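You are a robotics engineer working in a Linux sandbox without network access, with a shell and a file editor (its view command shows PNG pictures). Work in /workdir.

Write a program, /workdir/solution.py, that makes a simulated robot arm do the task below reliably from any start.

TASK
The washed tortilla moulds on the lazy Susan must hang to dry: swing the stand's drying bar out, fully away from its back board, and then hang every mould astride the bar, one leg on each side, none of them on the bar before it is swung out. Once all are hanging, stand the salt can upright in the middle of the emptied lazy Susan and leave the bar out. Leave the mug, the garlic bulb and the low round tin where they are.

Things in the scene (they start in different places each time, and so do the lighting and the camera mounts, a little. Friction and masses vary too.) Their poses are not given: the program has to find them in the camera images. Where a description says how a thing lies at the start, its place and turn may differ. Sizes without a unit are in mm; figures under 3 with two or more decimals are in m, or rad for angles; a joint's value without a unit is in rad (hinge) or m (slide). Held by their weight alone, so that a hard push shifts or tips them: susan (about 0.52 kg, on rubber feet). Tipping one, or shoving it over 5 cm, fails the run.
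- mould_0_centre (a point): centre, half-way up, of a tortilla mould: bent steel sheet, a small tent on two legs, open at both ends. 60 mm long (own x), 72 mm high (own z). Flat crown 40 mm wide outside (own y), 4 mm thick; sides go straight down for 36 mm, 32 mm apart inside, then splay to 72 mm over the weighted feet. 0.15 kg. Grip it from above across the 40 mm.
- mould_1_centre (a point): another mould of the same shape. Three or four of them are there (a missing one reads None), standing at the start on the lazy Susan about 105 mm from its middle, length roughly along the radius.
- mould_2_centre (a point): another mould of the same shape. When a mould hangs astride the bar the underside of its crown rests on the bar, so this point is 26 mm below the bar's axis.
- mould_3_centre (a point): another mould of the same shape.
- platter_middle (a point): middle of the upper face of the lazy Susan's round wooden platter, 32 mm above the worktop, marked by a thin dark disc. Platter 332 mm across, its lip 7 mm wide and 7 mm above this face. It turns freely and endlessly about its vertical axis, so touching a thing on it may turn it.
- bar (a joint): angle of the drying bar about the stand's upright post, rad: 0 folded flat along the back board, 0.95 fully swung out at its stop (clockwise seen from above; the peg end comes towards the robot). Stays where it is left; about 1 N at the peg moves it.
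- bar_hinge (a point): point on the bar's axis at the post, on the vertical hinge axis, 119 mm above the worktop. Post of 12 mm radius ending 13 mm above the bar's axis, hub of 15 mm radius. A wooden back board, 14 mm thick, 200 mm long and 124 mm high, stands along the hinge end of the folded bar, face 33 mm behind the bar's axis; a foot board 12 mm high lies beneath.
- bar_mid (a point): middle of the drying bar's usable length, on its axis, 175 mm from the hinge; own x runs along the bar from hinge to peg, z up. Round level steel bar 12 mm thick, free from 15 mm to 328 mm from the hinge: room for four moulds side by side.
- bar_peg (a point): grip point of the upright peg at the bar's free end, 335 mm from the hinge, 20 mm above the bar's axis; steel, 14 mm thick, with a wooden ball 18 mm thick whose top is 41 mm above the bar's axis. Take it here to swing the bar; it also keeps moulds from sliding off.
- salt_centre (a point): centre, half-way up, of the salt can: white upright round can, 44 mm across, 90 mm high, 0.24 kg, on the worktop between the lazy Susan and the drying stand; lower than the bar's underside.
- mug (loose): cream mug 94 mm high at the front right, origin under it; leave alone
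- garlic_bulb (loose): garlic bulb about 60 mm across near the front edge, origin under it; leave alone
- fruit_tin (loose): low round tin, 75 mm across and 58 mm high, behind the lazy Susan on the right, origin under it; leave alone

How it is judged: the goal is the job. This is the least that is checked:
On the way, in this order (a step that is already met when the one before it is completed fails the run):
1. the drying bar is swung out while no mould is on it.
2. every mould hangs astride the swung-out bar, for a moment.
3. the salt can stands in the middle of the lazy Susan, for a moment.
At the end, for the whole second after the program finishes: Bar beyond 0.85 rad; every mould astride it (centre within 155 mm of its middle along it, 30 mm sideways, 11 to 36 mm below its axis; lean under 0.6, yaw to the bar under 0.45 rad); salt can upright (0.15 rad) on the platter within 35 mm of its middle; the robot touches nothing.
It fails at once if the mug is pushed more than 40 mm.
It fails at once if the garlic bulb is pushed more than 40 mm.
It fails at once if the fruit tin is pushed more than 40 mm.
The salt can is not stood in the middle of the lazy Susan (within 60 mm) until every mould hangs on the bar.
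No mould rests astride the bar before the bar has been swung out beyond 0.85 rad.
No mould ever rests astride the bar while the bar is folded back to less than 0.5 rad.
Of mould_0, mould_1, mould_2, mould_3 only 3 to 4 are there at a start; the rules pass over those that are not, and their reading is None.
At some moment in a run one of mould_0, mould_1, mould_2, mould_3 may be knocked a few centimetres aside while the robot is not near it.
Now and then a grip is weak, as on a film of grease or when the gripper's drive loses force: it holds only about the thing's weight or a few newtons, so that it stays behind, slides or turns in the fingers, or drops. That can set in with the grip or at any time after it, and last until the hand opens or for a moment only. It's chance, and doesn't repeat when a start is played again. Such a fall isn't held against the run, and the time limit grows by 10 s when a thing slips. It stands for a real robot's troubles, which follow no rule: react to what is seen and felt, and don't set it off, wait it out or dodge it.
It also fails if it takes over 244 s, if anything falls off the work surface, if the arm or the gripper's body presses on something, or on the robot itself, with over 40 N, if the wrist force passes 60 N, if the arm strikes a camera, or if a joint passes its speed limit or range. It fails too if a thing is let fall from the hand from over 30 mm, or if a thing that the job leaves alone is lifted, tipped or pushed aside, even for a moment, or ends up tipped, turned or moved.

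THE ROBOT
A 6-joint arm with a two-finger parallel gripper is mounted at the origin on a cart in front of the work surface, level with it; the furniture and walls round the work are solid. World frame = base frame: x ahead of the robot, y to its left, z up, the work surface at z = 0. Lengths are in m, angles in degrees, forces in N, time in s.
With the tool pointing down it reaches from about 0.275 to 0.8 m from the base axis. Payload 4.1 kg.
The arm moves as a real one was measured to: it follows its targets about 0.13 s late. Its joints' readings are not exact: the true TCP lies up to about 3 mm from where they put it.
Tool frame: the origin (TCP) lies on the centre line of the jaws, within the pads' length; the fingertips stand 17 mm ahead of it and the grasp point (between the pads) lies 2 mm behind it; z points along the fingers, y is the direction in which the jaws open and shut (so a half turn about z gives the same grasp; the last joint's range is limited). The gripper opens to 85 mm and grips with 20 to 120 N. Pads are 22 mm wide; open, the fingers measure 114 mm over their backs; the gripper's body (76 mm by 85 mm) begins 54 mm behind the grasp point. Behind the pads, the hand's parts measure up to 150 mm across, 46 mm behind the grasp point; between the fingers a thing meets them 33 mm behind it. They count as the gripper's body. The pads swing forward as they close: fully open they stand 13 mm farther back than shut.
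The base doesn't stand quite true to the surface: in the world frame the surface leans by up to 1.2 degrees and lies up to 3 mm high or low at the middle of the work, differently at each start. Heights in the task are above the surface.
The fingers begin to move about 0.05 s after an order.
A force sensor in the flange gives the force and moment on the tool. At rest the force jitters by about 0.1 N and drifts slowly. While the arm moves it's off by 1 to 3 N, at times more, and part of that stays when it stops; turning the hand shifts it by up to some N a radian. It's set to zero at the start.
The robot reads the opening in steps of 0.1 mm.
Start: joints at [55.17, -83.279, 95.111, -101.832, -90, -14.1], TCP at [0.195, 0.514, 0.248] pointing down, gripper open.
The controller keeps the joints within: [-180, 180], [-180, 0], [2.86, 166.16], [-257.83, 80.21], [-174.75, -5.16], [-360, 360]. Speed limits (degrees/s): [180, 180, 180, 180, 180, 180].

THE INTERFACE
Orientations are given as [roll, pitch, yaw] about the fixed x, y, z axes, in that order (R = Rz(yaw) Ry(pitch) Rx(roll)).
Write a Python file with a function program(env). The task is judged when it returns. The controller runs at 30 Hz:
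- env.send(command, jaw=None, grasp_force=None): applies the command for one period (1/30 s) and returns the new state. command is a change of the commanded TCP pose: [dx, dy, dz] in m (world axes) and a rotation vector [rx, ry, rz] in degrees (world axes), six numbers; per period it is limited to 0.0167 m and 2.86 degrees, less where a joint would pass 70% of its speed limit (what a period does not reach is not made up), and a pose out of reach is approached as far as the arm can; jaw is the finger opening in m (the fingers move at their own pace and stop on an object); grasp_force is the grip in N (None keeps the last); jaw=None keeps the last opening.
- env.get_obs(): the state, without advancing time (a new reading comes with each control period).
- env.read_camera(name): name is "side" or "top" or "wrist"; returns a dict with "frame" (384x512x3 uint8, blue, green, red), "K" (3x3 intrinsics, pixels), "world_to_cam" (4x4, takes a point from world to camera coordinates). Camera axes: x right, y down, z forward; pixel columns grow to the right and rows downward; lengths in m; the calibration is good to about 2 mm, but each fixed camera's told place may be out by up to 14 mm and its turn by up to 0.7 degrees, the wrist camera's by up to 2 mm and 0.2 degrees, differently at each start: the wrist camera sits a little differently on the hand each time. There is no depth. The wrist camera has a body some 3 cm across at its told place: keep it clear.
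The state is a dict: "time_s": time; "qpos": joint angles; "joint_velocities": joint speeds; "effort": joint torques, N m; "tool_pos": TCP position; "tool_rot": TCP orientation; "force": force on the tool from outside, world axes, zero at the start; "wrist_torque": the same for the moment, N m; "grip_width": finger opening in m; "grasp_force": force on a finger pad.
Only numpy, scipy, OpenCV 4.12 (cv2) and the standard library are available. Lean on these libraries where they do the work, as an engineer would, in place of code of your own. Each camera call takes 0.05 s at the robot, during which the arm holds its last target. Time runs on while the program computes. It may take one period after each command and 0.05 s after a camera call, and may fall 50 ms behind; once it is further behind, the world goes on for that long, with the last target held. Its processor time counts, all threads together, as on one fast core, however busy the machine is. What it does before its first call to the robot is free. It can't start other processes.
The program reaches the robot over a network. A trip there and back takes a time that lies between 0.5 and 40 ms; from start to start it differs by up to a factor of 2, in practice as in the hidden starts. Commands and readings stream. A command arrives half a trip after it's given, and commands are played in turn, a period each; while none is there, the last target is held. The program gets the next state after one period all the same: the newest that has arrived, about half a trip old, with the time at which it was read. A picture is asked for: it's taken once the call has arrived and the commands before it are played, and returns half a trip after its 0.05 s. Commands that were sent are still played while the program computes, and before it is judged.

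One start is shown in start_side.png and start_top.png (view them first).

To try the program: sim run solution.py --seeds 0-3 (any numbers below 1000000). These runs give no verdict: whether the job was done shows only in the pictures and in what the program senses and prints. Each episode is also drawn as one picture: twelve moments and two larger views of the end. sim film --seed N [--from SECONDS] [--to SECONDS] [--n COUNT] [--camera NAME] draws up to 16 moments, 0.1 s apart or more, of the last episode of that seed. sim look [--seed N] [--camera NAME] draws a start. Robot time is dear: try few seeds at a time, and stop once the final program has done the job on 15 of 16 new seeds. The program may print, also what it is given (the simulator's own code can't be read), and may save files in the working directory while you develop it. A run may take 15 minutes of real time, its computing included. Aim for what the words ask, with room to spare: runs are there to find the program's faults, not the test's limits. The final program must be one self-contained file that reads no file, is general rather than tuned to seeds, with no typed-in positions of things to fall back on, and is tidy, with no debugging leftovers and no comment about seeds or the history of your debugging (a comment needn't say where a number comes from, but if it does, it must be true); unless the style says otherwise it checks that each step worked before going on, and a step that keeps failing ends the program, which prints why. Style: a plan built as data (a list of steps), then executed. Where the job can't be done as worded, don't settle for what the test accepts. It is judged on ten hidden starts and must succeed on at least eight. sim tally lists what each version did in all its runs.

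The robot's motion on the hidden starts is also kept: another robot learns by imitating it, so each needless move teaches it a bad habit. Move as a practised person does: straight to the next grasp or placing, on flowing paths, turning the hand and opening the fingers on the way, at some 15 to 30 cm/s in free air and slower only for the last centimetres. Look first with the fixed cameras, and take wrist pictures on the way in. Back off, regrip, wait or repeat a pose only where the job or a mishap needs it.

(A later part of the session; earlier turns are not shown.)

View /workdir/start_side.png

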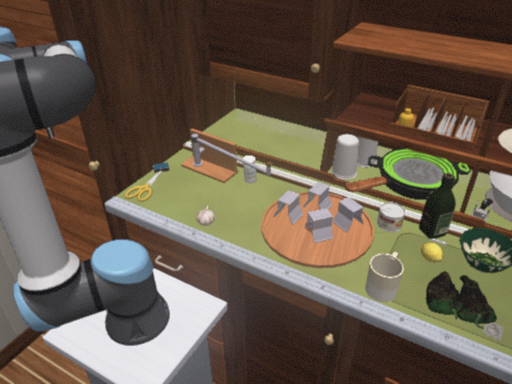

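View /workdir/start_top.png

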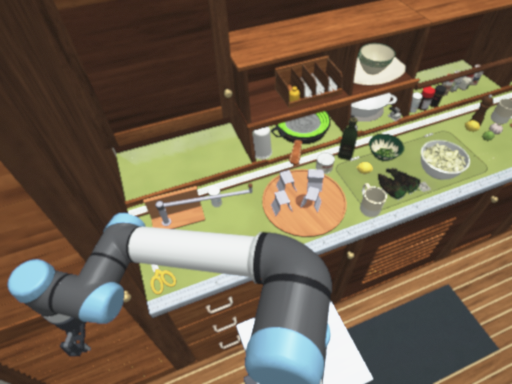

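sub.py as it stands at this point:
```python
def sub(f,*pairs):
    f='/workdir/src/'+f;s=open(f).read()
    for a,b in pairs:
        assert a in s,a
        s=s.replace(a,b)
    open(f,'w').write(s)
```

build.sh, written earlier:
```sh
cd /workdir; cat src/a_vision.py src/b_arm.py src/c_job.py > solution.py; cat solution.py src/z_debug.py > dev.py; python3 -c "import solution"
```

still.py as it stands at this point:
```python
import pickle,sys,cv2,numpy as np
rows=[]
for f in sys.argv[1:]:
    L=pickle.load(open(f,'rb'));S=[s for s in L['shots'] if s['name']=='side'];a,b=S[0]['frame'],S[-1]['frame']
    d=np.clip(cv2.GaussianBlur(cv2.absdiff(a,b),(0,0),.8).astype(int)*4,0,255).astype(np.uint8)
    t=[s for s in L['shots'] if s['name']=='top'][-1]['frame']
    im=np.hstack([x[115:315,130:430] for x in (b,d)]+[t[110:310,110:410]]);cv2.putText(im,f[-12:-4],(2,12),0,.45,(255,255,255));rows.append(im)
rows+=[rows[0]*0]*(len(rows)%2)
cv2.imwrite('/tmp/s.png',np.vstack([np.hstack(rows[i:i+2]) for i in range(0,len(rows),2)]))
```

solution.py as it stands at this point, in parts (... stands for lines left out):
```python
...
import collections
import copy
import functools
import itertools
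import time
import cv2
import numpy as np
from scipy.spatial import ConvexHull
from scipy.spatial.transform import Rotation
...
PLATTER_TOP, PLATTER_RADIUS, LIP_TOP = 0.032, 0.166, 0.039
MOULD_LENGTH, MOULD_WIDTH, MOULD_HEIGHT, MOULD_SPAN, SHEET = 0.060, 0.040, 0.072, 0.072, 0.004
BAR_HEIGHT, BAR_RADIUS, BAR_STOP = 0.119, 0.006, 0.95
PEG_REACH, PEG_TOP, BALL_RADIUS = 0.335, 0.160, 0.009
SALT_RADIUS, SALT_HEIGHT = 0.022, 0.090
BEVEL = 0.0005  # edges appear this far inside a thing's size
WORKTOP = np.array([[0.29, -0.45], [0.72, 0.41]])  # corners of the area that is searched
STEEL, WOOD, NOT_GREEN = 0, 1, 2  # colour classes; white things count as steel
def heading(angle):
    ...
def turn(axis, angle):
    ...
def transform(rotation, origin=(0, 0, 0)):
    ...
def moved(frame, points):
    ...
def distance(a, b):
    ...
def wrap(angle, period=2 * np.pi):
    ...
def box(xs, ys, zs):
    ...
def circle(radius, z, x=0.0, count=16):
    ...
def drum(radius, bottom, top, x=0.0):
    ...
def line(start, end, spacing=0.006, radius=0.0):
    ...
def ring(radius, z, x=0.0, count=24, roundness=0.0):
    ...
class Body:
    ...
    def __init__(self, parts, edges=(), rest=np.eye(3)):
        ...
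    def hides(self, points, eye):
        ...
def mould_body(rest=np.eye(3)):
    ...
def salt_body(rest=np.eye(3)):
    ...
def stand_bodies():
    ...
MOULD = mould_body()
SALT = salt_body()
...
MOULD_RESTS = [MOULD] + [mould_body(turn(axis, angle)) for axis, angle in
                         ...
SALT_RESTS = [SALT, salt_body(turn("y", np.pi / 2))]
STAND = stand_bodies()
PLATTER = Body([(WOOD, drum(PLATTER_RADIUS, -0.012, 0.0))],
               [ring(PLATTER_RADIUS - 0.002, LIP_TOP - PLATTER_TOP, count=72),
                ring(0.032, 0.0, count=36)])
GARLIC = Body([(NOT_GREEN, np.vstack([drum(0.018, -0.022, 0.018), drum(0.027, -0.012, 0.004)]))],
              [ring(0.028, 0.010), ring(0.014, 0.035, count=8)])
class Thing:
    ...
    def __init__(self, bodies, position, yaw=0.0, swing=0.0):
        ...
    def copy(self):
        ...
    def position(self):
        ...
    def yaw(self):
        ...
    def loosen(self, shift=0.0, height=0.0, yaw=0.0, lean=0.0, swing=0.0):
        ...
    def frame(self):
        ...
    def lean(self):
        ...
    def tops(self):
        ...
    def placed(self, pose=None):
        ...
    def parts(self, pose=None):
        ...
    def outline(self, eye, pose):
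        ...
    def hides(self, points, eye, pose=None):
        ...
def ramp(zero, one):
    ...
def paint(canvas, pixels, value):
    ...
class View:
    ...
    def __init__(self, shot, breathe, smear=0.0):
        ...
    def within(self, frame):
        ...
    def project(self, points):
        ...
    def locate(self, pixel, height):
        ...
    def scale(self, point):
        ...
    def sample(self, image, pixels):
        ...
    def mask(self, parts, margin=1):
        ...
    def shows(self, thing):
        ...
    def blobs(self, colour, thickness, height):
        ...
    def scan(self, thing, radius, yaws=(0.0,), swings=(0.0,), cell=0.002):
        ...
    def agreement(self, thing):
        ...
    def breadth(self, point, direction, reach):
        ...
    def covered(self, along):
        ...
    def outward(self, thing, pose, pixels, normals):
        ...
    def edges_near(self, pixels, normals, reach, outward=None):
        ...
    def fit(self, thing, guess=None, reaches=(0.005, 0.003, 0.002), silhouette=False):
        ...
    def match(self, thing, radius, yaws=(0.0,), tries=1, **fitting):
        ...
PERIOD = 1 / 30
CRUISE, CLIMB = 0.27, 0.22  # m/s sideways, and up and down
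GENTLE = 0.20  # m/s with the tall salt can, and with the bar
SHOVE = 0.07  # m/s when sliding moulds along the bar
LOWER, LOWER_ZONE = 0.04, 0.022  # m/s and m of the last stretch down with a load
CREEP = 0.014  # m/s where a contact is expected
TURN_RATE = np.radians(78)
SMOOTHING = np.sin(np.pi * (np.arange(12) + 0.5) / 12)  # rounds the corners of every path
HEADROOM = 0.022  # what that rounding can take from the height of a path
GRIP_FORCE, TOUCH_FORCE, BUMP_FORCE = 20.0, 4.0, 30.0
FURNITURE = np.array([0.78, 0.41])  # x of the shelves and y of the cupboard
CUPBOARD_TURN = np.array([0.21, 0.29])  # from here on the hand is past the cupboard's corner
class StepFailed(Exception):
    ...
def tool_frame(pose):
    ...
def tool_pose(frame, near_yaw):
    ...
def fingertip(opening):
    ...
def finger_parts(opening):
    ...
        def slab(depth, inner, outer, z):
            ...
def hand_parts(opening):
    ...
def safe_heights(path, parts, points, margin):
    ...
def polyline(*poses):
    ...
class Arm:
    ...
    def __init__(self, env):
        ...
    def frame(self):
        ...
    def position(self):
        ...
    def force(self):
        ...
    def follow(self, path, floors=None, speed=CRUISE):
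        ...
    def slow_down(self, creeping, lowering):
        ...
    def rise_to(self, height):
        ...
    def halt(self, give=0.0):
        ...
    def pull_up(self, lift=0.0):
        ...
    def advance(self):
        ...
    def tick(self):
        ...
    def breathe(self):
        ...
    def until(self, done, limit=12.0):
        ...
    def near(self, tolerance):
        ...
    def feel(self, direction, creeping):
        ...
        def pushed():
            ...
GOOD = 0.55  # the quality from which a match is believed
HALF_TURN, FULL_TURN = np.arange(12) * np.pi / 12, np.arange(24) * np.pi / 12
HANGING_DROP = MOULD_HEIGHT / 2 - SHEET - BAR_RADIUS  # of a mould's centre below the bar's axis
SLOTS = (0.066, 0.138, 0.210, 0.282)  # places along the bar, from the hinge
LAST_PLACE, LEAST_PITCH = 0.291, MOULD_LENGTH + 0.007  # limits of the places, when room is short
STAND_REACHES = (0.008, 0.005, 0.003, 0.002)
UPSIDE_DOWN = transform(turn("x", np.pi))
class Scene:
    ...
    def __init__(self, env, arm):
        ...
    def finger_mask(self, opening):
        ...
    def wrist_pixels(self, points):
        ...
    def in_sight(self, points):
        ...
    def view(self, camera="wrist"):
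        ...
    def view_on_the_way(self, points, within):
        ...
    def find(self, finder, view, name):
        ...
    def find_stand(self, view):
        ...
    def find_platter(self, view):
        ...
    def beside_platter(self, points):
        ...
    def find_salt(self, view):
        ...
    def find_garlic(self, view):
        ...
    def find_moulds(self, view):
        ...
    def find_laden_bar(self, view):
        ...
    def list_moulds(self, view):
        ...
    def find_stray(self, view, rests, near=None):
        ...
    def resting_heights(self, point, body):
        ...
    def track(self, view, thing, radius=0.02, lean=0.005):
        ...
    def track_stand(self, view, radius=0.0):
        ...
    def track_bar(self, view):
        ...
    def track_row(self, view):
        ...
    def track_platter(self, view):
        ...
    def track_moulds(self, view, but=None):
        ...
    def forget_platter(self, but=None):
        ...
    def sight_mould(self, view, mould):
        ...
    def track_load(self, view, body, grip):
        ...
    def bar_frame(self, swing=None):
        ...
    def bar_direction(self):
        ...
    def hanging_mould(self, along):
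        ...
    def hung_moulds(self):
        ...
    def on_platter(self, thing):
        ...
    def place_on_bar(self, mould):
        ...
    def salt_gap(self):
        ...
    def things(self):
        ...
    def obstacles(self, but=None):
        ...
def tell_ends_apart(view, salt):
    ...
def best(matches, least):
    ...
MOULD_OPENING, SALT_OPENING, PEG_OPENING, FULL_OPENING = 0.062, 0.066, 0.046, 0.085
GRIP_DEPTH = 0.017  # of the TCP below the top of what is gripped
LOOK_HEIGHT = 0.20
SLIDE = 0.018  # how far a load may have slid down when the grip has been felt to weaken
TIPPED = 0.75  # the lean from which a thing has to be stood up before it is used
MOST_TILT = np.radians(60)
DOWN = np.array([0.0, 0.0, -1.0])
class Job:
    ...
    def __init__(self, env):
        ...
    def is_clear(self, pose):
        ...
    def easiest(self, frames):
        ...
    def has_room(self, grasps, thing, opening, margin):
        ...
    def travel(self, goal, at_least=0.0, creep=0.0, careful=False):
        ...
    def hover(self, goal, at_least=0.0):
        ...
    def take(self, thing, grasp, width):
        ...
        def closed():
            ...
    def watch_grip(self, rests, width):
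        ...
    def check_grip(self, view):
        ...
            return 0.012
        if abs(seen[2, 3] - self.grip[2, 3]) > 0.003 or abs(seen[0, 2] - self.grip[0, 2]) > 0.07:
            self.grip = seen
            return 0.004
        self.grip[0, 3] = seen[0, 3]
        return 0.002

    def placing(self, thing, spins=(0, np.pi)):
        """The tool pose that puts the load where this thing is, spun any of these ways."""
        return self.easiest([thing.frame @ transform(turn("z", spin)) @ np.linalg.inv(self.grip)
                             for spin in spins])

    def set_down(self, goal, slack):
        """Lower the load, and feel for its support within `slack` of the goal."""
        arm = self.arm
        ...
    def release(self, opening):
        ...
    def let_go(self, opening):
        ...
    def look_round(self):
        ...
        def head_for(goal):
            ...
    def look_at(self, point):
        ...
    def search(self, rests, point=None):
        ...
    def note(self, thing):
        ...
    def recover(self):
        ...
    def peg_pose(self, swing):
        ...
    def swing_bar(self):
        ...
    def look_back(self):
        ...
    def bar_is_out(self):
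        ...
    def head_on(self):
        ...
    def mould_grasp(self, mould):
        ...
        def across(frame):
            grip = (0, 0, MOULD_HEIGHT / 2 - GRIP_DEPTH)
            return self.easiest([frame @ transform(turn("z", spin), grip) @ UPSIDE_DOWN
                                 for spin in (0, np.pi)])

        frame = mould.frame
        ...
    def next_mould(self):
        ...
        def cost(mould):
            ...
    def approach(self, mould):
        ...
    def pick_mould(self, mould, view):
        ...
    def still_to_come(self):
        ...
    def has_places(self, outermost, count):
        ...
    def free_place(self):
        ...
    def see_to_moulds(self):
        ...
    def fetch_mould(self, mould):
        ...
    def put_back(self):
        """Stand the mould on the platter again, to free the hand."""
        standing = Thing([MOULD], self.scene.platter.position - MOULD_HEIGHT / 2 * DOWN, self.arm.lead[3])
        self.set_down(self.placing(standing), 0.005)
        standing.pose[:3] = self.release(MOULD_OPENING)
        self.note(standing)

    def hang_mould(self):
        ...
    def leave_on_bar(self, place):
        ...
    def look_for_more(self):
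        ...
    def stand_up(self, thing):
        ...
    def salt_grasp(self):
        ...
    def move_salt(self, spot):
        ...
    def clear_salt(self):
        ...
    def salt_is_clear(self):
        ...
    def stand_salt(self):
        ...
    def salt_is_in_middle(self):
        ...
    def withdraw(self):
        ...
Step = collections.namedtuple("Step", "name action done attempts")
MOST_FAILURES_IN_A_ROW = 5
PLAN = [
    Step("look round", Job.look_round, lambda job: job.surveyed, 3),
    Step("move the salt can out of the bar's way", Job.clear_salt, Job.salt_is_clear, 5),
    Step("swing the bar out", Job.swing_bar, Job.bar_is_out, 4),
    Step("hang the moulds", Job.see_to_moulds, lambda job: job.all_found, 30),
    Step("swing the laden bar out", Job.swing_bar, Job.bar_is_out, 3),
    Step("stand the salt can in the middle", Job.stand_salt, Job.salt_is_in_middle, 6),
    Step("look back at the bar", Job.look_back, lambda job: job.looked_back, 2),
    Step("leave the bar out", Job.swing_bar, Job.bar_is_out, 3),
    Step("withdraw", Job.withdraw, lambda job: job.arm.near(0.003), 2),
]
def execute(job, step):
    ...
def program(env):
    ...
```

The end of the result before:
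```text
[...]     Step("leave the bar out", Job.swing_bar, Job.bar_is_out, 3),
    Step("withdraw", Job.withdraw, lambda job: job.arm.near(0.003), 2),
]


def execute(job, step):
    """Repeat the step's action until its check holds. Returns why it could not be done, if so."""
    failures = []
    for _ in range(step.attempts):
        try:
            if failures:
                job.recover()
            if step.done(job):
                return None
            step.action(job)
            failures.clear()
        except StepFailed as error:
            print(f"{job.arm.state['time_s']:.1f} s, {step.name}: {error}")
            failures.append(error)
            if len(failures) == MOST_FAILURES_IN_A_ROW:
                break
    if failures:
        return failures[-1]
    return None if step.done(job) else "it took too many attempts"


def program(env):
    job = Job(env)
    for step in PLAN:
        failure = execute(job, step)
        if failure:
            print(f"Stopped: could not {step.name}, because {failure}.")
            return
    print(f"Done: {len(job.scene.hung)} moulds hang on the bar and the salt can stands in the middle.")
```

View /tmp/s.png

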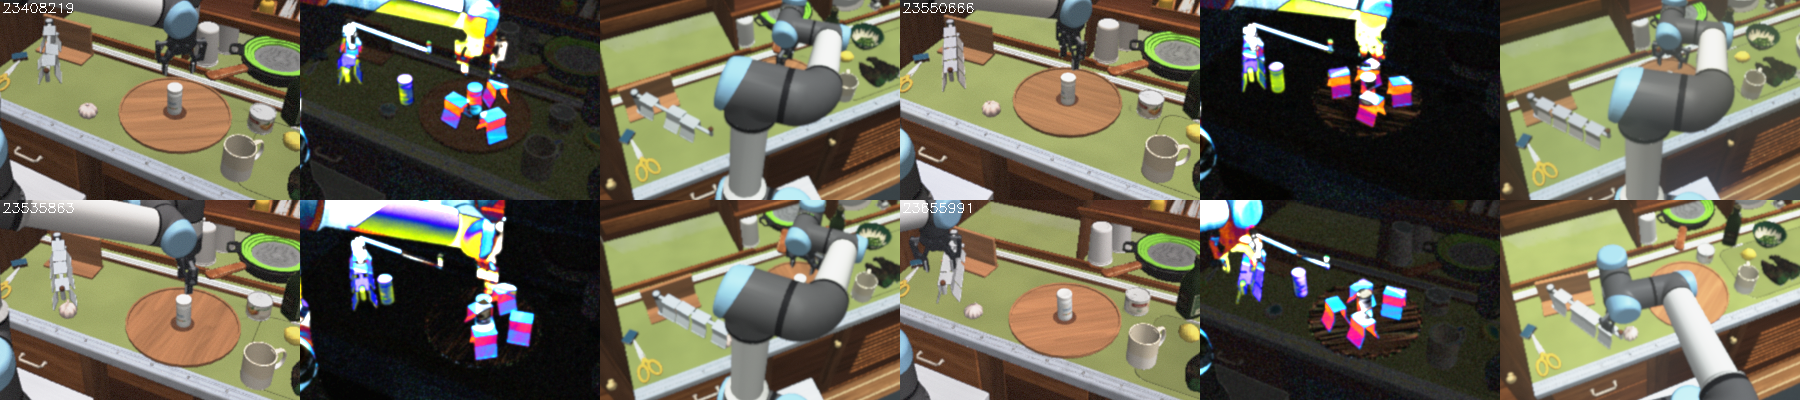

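```bash
cd /workdir; python3 - <<'E'
from sub import sub
sub('c_job.py',
('''    def placing(self, thing, spins=(0, np.pi)):
        """The tool pose that puts the load where this thing is, spun any of these ways."""
''','''    def placing(self, thing):
        """The tool pose that puts the load where this thing is, either way round."""
'''),
('''                             for spin in spins])

    def set_down''','''                             for spin in (0, np.pi)])

    def set_down'''),
('''        standing = Thing([MOULD], self.scene.platter.position - MOULD_HEIGHT / 2 * DOWN, self.arm.lead[3])
''','''        centre = self.scene.platter.position - MOULD_HEIGHT / 2 * DOWN
        standing = Thing([MOULD], centre, self.arm.lead[3])
'''))
E
sh build.sh; md5sum solution.py; sim run solution.py --seeds 200-207 | sed 's/peaks (forces.*limit)//'
```

```text
4967fa9ed0570c1bc4a560849af5504b  solution.py
seed 200: ran (37.01 s, 0.07 s of it while the program computed)
  : {'wrist_N': 13.86, 'joint_speed': 0.39}
  printed:
    Done: 3 moulds hang on the bar and the salt can stands in the middle.
seed 201: ran (36.41 s, 0.08 s of it while the program computed)
  : {'wrist_N': 16.62, 'joint_speed': 0.43}
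  printed:
    Done: 3 moulds hang on the bar and the salt can stands in the middle.
seed 202: ran (43.57 s, 0.08 s of it while the program computed)
  : {'wrist_N': 18.38, 'joint_speed': 0.45}
  printed:
    Done: 4 moulds hang on the bar and the salt can stands in the middle.
seed 203: ran (37.35 s, 0.08 s of it while the program computed)
  : {'wrist_N': 20.06, 'joint_speed': 0.48}
  printed:
    Done: 3 moulds hang on the bar and the salt can stands in the middle.
seed 204: ran (44.57 s, 0.05 s of it while the program computed)
  : {'wrist_N': 19.63, 'joint_speed': 0.41}
  printed:
    Done: 4 moulds hang on the bar and the salt can stands in the middle.
seed 205: ran (38.56 s)
  : {'wrist_N': 12.54, 'joint_speed': 0.41}
  printed:
    Done: 3 moulds hang on the bar and the salt can stands in the middle.
seed 206: ran (42.55 s, 0.07 s of it while the program computed)
  : {'wrist_N': 18.1, 'joint_speed': 0.49}
  printed:
    Done: 3 moulds hang on the bar and the salt can stands in the middle.
seed 207: ran (41.46 s, 0.06 s of it while the program computed)
  : {'wrist_N': 18.79, 'joint_speed': 0.33}
  printed:
    Done: 4 moulds hang on the bar and the salt can stands in the middle.
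seed 200 drawn, picture: /workdir/pics/film_100_200.png
seed 201 drawn, picture: /workdir/pics/film_100_201.png
seed 202 drawn, picture: /workdir/pics/film_100_202.png
seed 203 drawn, picture: /workdir/pics/film_100_203.png
seed 204 drawn, picture: /workdir/pics/film_100_204.png
seed 205 drawn, picture: /workdir/pics/film_100_205.png
seed 206 drawn, picture: /workdir/pics/film_100_206.png
seed 207 drawn, picture: /workdir/pics/film_100_207.png
8 run
```

```bash
cd /workdir; sim run solution.py --seeds 208-215 | sed 's/peaks (forces.*limit)//'; python3 -c "
import cv2;print(cv2.imread('/workdir/pics/film_100_200.png').shape)"
```

View /workdir/pics/film_100_206.png

```text
seed 208: ran (58.65 s, 0.08 s of it while the program computed)
  : {'wrist_N': 20.87, 'joint_speed': 0.44}
  printed:
    Done: 4 moulds hang on the bar and the salt can stands in the middle.
seed 209: ran (40.78 s, 0.08 s of it while the program computed)
  : {'wrist_N': 17.94, 'joint_speed': 0.29}
  printed:
    Done: 4 moulds hang on the bar and the salt can stands in the middle.
seed 210: ran (41.62 s, 0.08 s of it while the program computed)
  : {'wrist_N': 16.37, 'joint_speed': 0.49}
  printed:
    Done: 4 moulds hang on the bar and the salt can stands in the middle.
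seed 211: ran (37.97 s, 0.08 s of it while the program computed)
  : {'wrist_N': 16.22, 'joint_speed': 0.33}
  printed:
    Done: 3 moulds hang on the bar and the salt can stands in the middle.
seed 212: ran (40.12 s, 0.08 s of it while the program computed)
  : {'wrist_N': 12.35, 'joint_speed': 0.48}
  printed:
    Done: 3 moulds hang on the bar and the salt can stands in the middle.
seed 213: ran (37.75 s, 0.05 s of it while the program computed)
  : {'wrist_N': 15.21, 'joint_speed': 0.39}
  printed:
    Done: 3 moulds hang on the bar and the salt can stands in the middle.
seed 214: ran (44.23 s, 0.08 s of it while the program computed)
  : {'wrist_N': 18.3, 'joint_speed': 0.33}
  printed:
    Done: 4 moulds hang on the bar and the salt can stands in the middle.
seed 215: ran (4.31 s, 0.07 s of it while the program computed)
  : {'wrist_N': 1.39, 'joint_speed': 0.18}
  printed:
    0.9 s, look round: the salt can is not to be seen
    2.0 s, look round: the salt can is not to be seen
    3.0 s, look round: the salt can is not to be seen
    Stopped: could not look round, because the salt can is not to be seen.
seed 208 drawn, picture: /workdir/pics/film_108_208.png
seed 209 drawn, picture: /workdir/pics/film_108_209.png
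seed 210 drawn, picture: /workdir/pics/film_108_210.png
seed 211 drawn, picture: /workdir/pics/film_108_211.png
seed 212 drawn, picture: /workdir/pics/film_108_212.png
seed 213 drawn, picture: /workdir/pics/film_108_213.png
seed 214 drawn, picture: /workdir/pics/film_108_214.png
seed 215 drawn, picture: /workdir/pics/film_108_215.png
8 run
(1125, 1200, 3)
```

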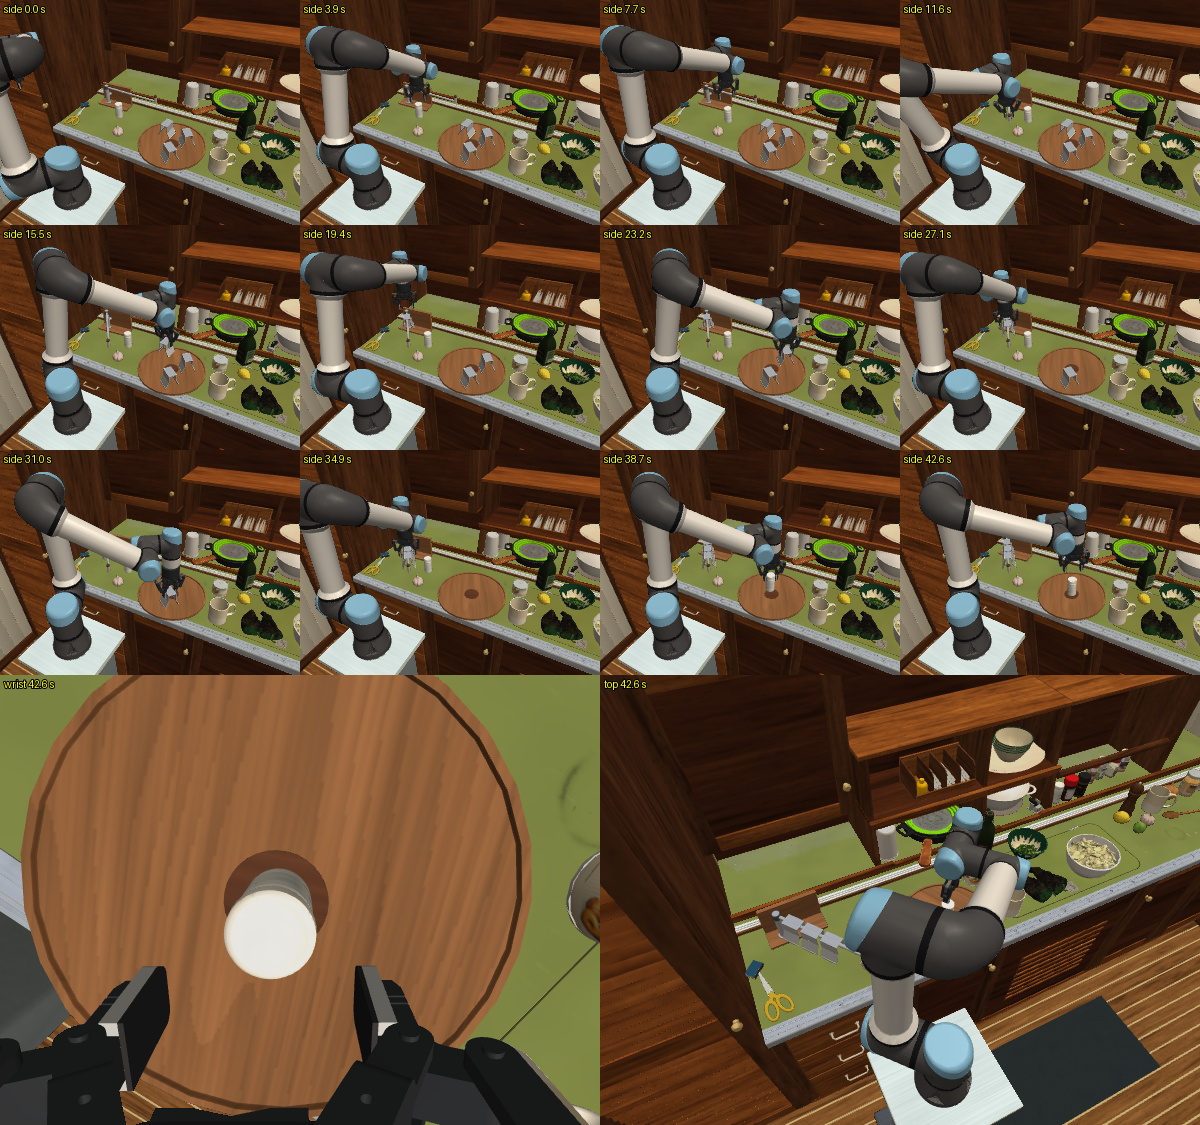

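```bash
cd /workdir; cat > ends.py <<'E'
import cv2,numpy as np,sys,glob
r=[]
for s in range(int(sys.argv[1]),int(sys.argv[2])+1):
    im=cv2.imread(sorted(glob.glob('pics/film_*_%d.png'%s),key=lambda f:int(f.split('_')[1]))[-1])
    a=cv2.resize(im[70:190,70:250],(300,200),interpolation=cv2.INTER_CUBIC);b=cv2.resize(im[520:640,970:1150],(300,200),interpolation=cv2.INTER_CUBIC)
    x=np.hstack([a,b,cv2.resize(im[760:1060,130:430],(200,200)),cv2.resize(im[870:1010,740:900],(228,200),interpolation=cv2.INTER_CUBIC)]);cv2.putText(x,str(s),(2,14),0,.5,(255,255,255));r.append(x)
r+=[r[0]*0]*(len(r)%2)
cv2.imwrite('/tmp/s.png',np.vstack([np.hstack(r[i:i+2]) for i in range(0,len(r),2)]))
E
python3 ends.py 200 215; sim look --seed 215 --camera side; sim tally | tail -4
```

View /tmp/s.png

View /workdir/pics/film_108_208.png

```text
picture: /workdir/pics/look_9.png
version 14, dev.py: 1 runs, on seeds 101; peak wrist force 16 N, highest fall 0 mm, largest shift of a thing to be left alone 0 mm
version 15, k3.py: 2 runs, on seeds 100,107; peak wrist force 23 N, highest fall 0 mm, largest shift of a thing to be left alone 0 mm
version 16, k2.py: 1 runs, on seeds 30; peak wrist force 16 N, highest fall 0 mm, largest shift of a thing to be left alone 0 mm
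version 17, solution.py as it stands: 16 runs, on seeds 200-215; peak wrist force 21 N, highest fall 1 mm, largest shift of a thing to be left alone 0 mm
```

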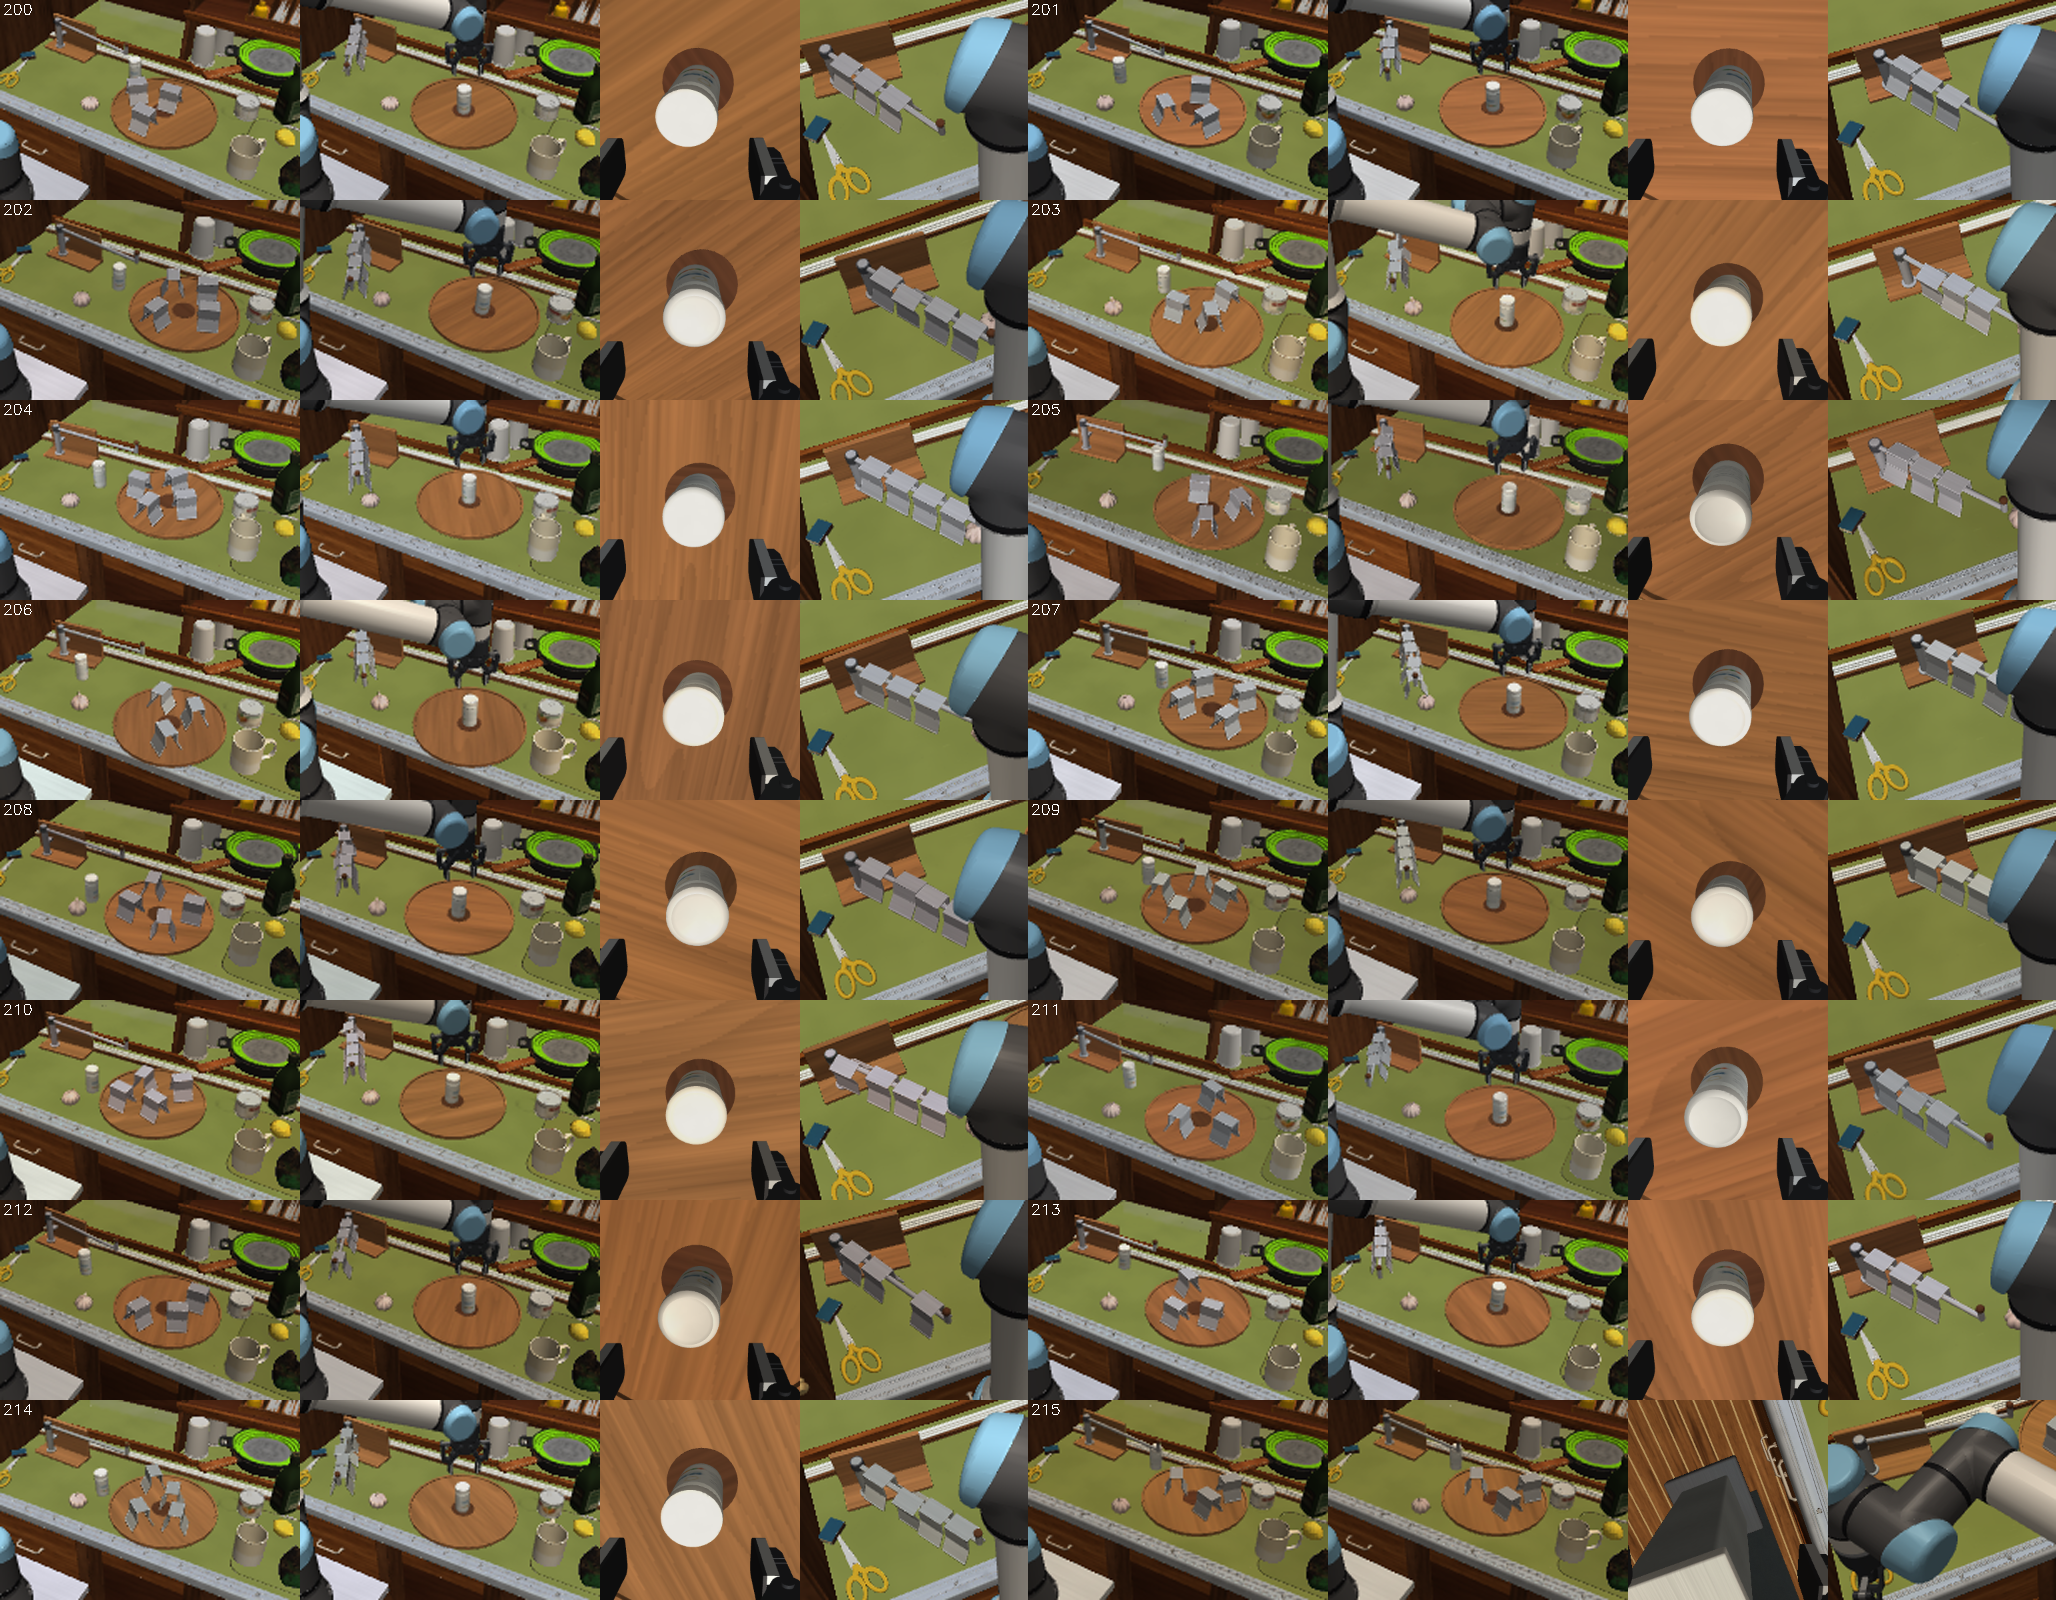

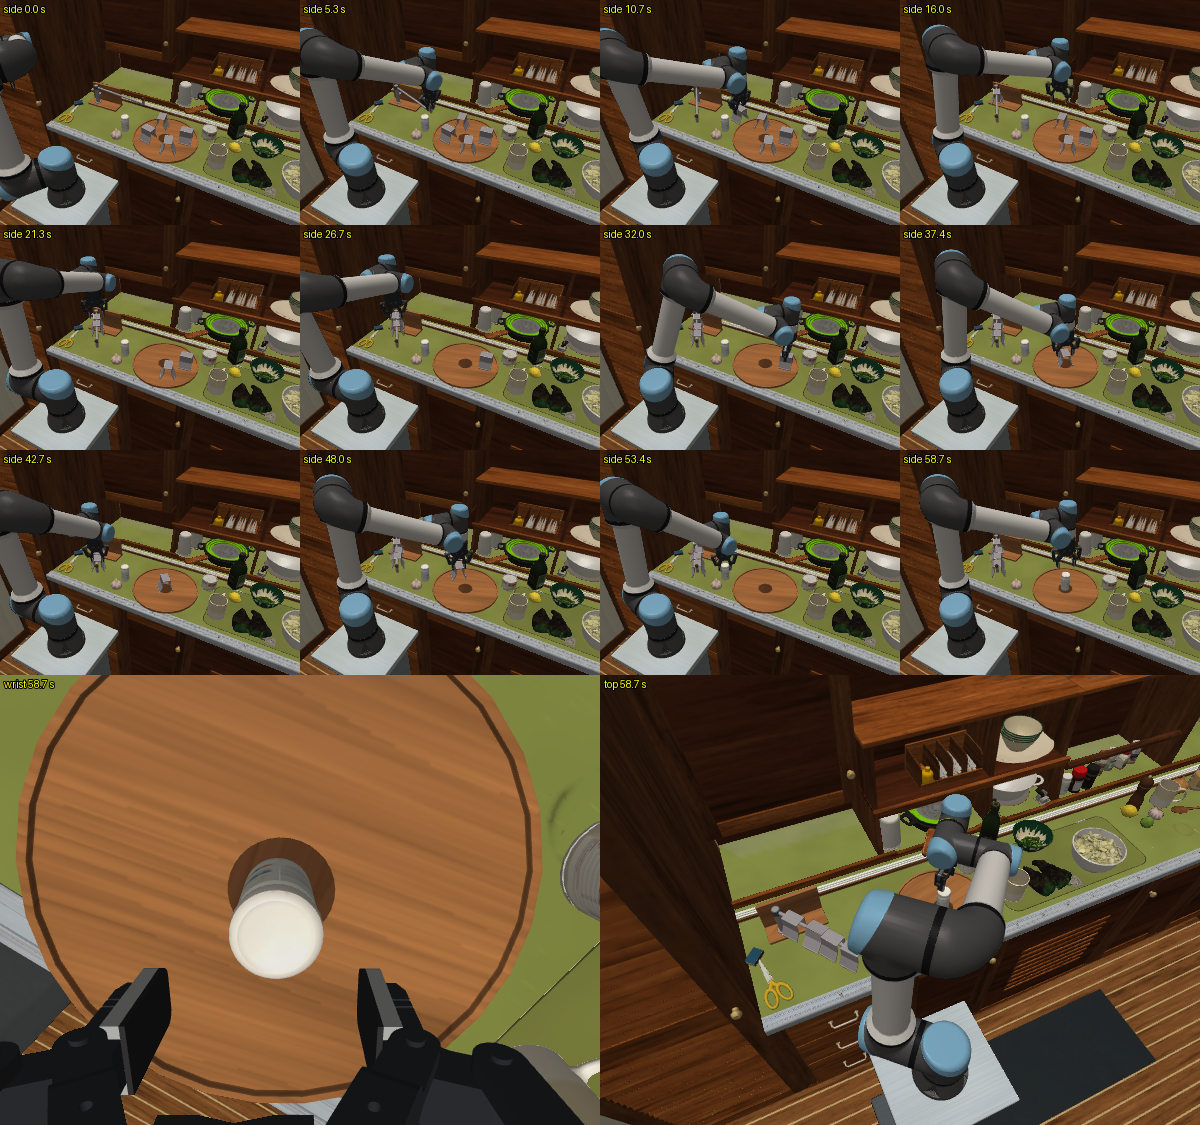

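```bash
cd /workdir; python3 -c "
import cv2;im=cv2.imread('pics/look_9.png');h,w=im.shape[:2];print(h,w)
cv2.imwrite('/tmp/a.png',cv2.resize(im[int(h*.3):int(h*.75),int(w*.27):int(w*.75)],(1100,775),interpolation=cv2.INTER_CUBIC))"; md5sum solution.py; wc -l solution.py; grep -n "open(\|pickle\|print(\|TODO\|debug" solution.py; grep -n "#.*seed" solution.py; sim tally | tail -9
```

View /tmp/a.png

```text
384 512
4967fa9ed0570c1bc4a560849af5504b  solution.py
1686 solution.py
1670:            print(f"{job.arm.state['time_s']:.1f} s, {step.name}: {error}")
1684:            print(f"Stopped: could not {step.name}, because {failure}.")
1686:    print(f"Done: {len(job.scene.hung)} moulds hang on the bar and the salt can stands in the middle.")
version 9, drop.py: 4 runs, on seeds 18-21; peak wrist force 65 N, highest fall 126 mm, largest shift of a thing to be left alone 134 mm
version 10, drop.py: 6 runs, on seeds 22-27; peak wrist force 24 N, highest fall 114 mm, largest shift of a thing to be left alone 0 mm
version 11, drop.py: 4 runs, on seeds 28-31; peak wrist force 17 N, highest fall 0 mm, largest shift of a thing to be left alone 0 mm
version 12, drop.py: 4 runs, on seeds 32-35; peak wrist force 18 N, highest fall 19 mm, largest shift of a thing to be left alone 0 mm
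version 13, solution.py: 8 runs, on seeds 100-107; peak wrist force 60 N, highest fall 0 mm, largest shift of a thing to be left alone 0 mm
version 14, dev.py: 1 runs, on seeds 101; peak wrist force 16 N, highest fall 0 mm, largest shift of a thing to be left alone 0 mm
version 15, k3.py: 2 runs, on seeds 100,107; peak wrist force 23 N, highest fall 0 mm, largest shift of a thing to be left alone 0 mm
version 16, k2.py: 1 runs, on seeds 30; peak wrist force 16 N, highest fall 0 mm, largest shift of a thing to be left alone 0 mm
version 17, solution.py as it stands: 16 runs, on seeds 200-215; peak wrist force 21 N, highest fall 1 mm, largest shift of a thing to be left alone 0 mm
```

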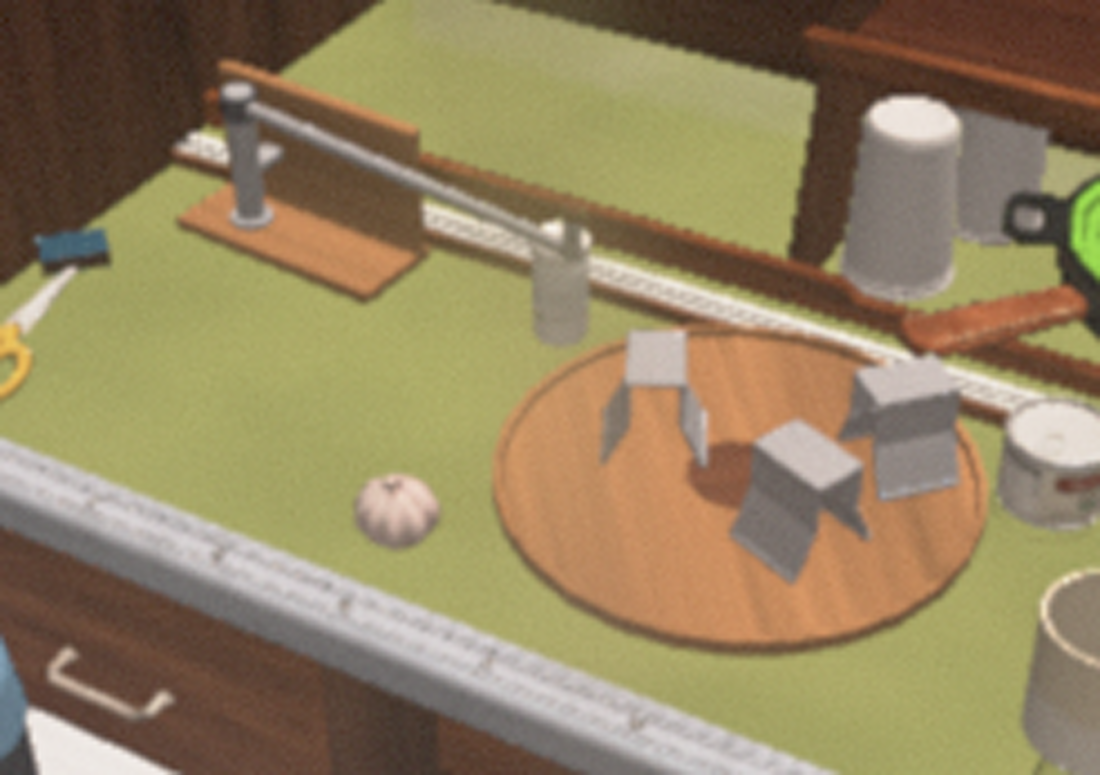

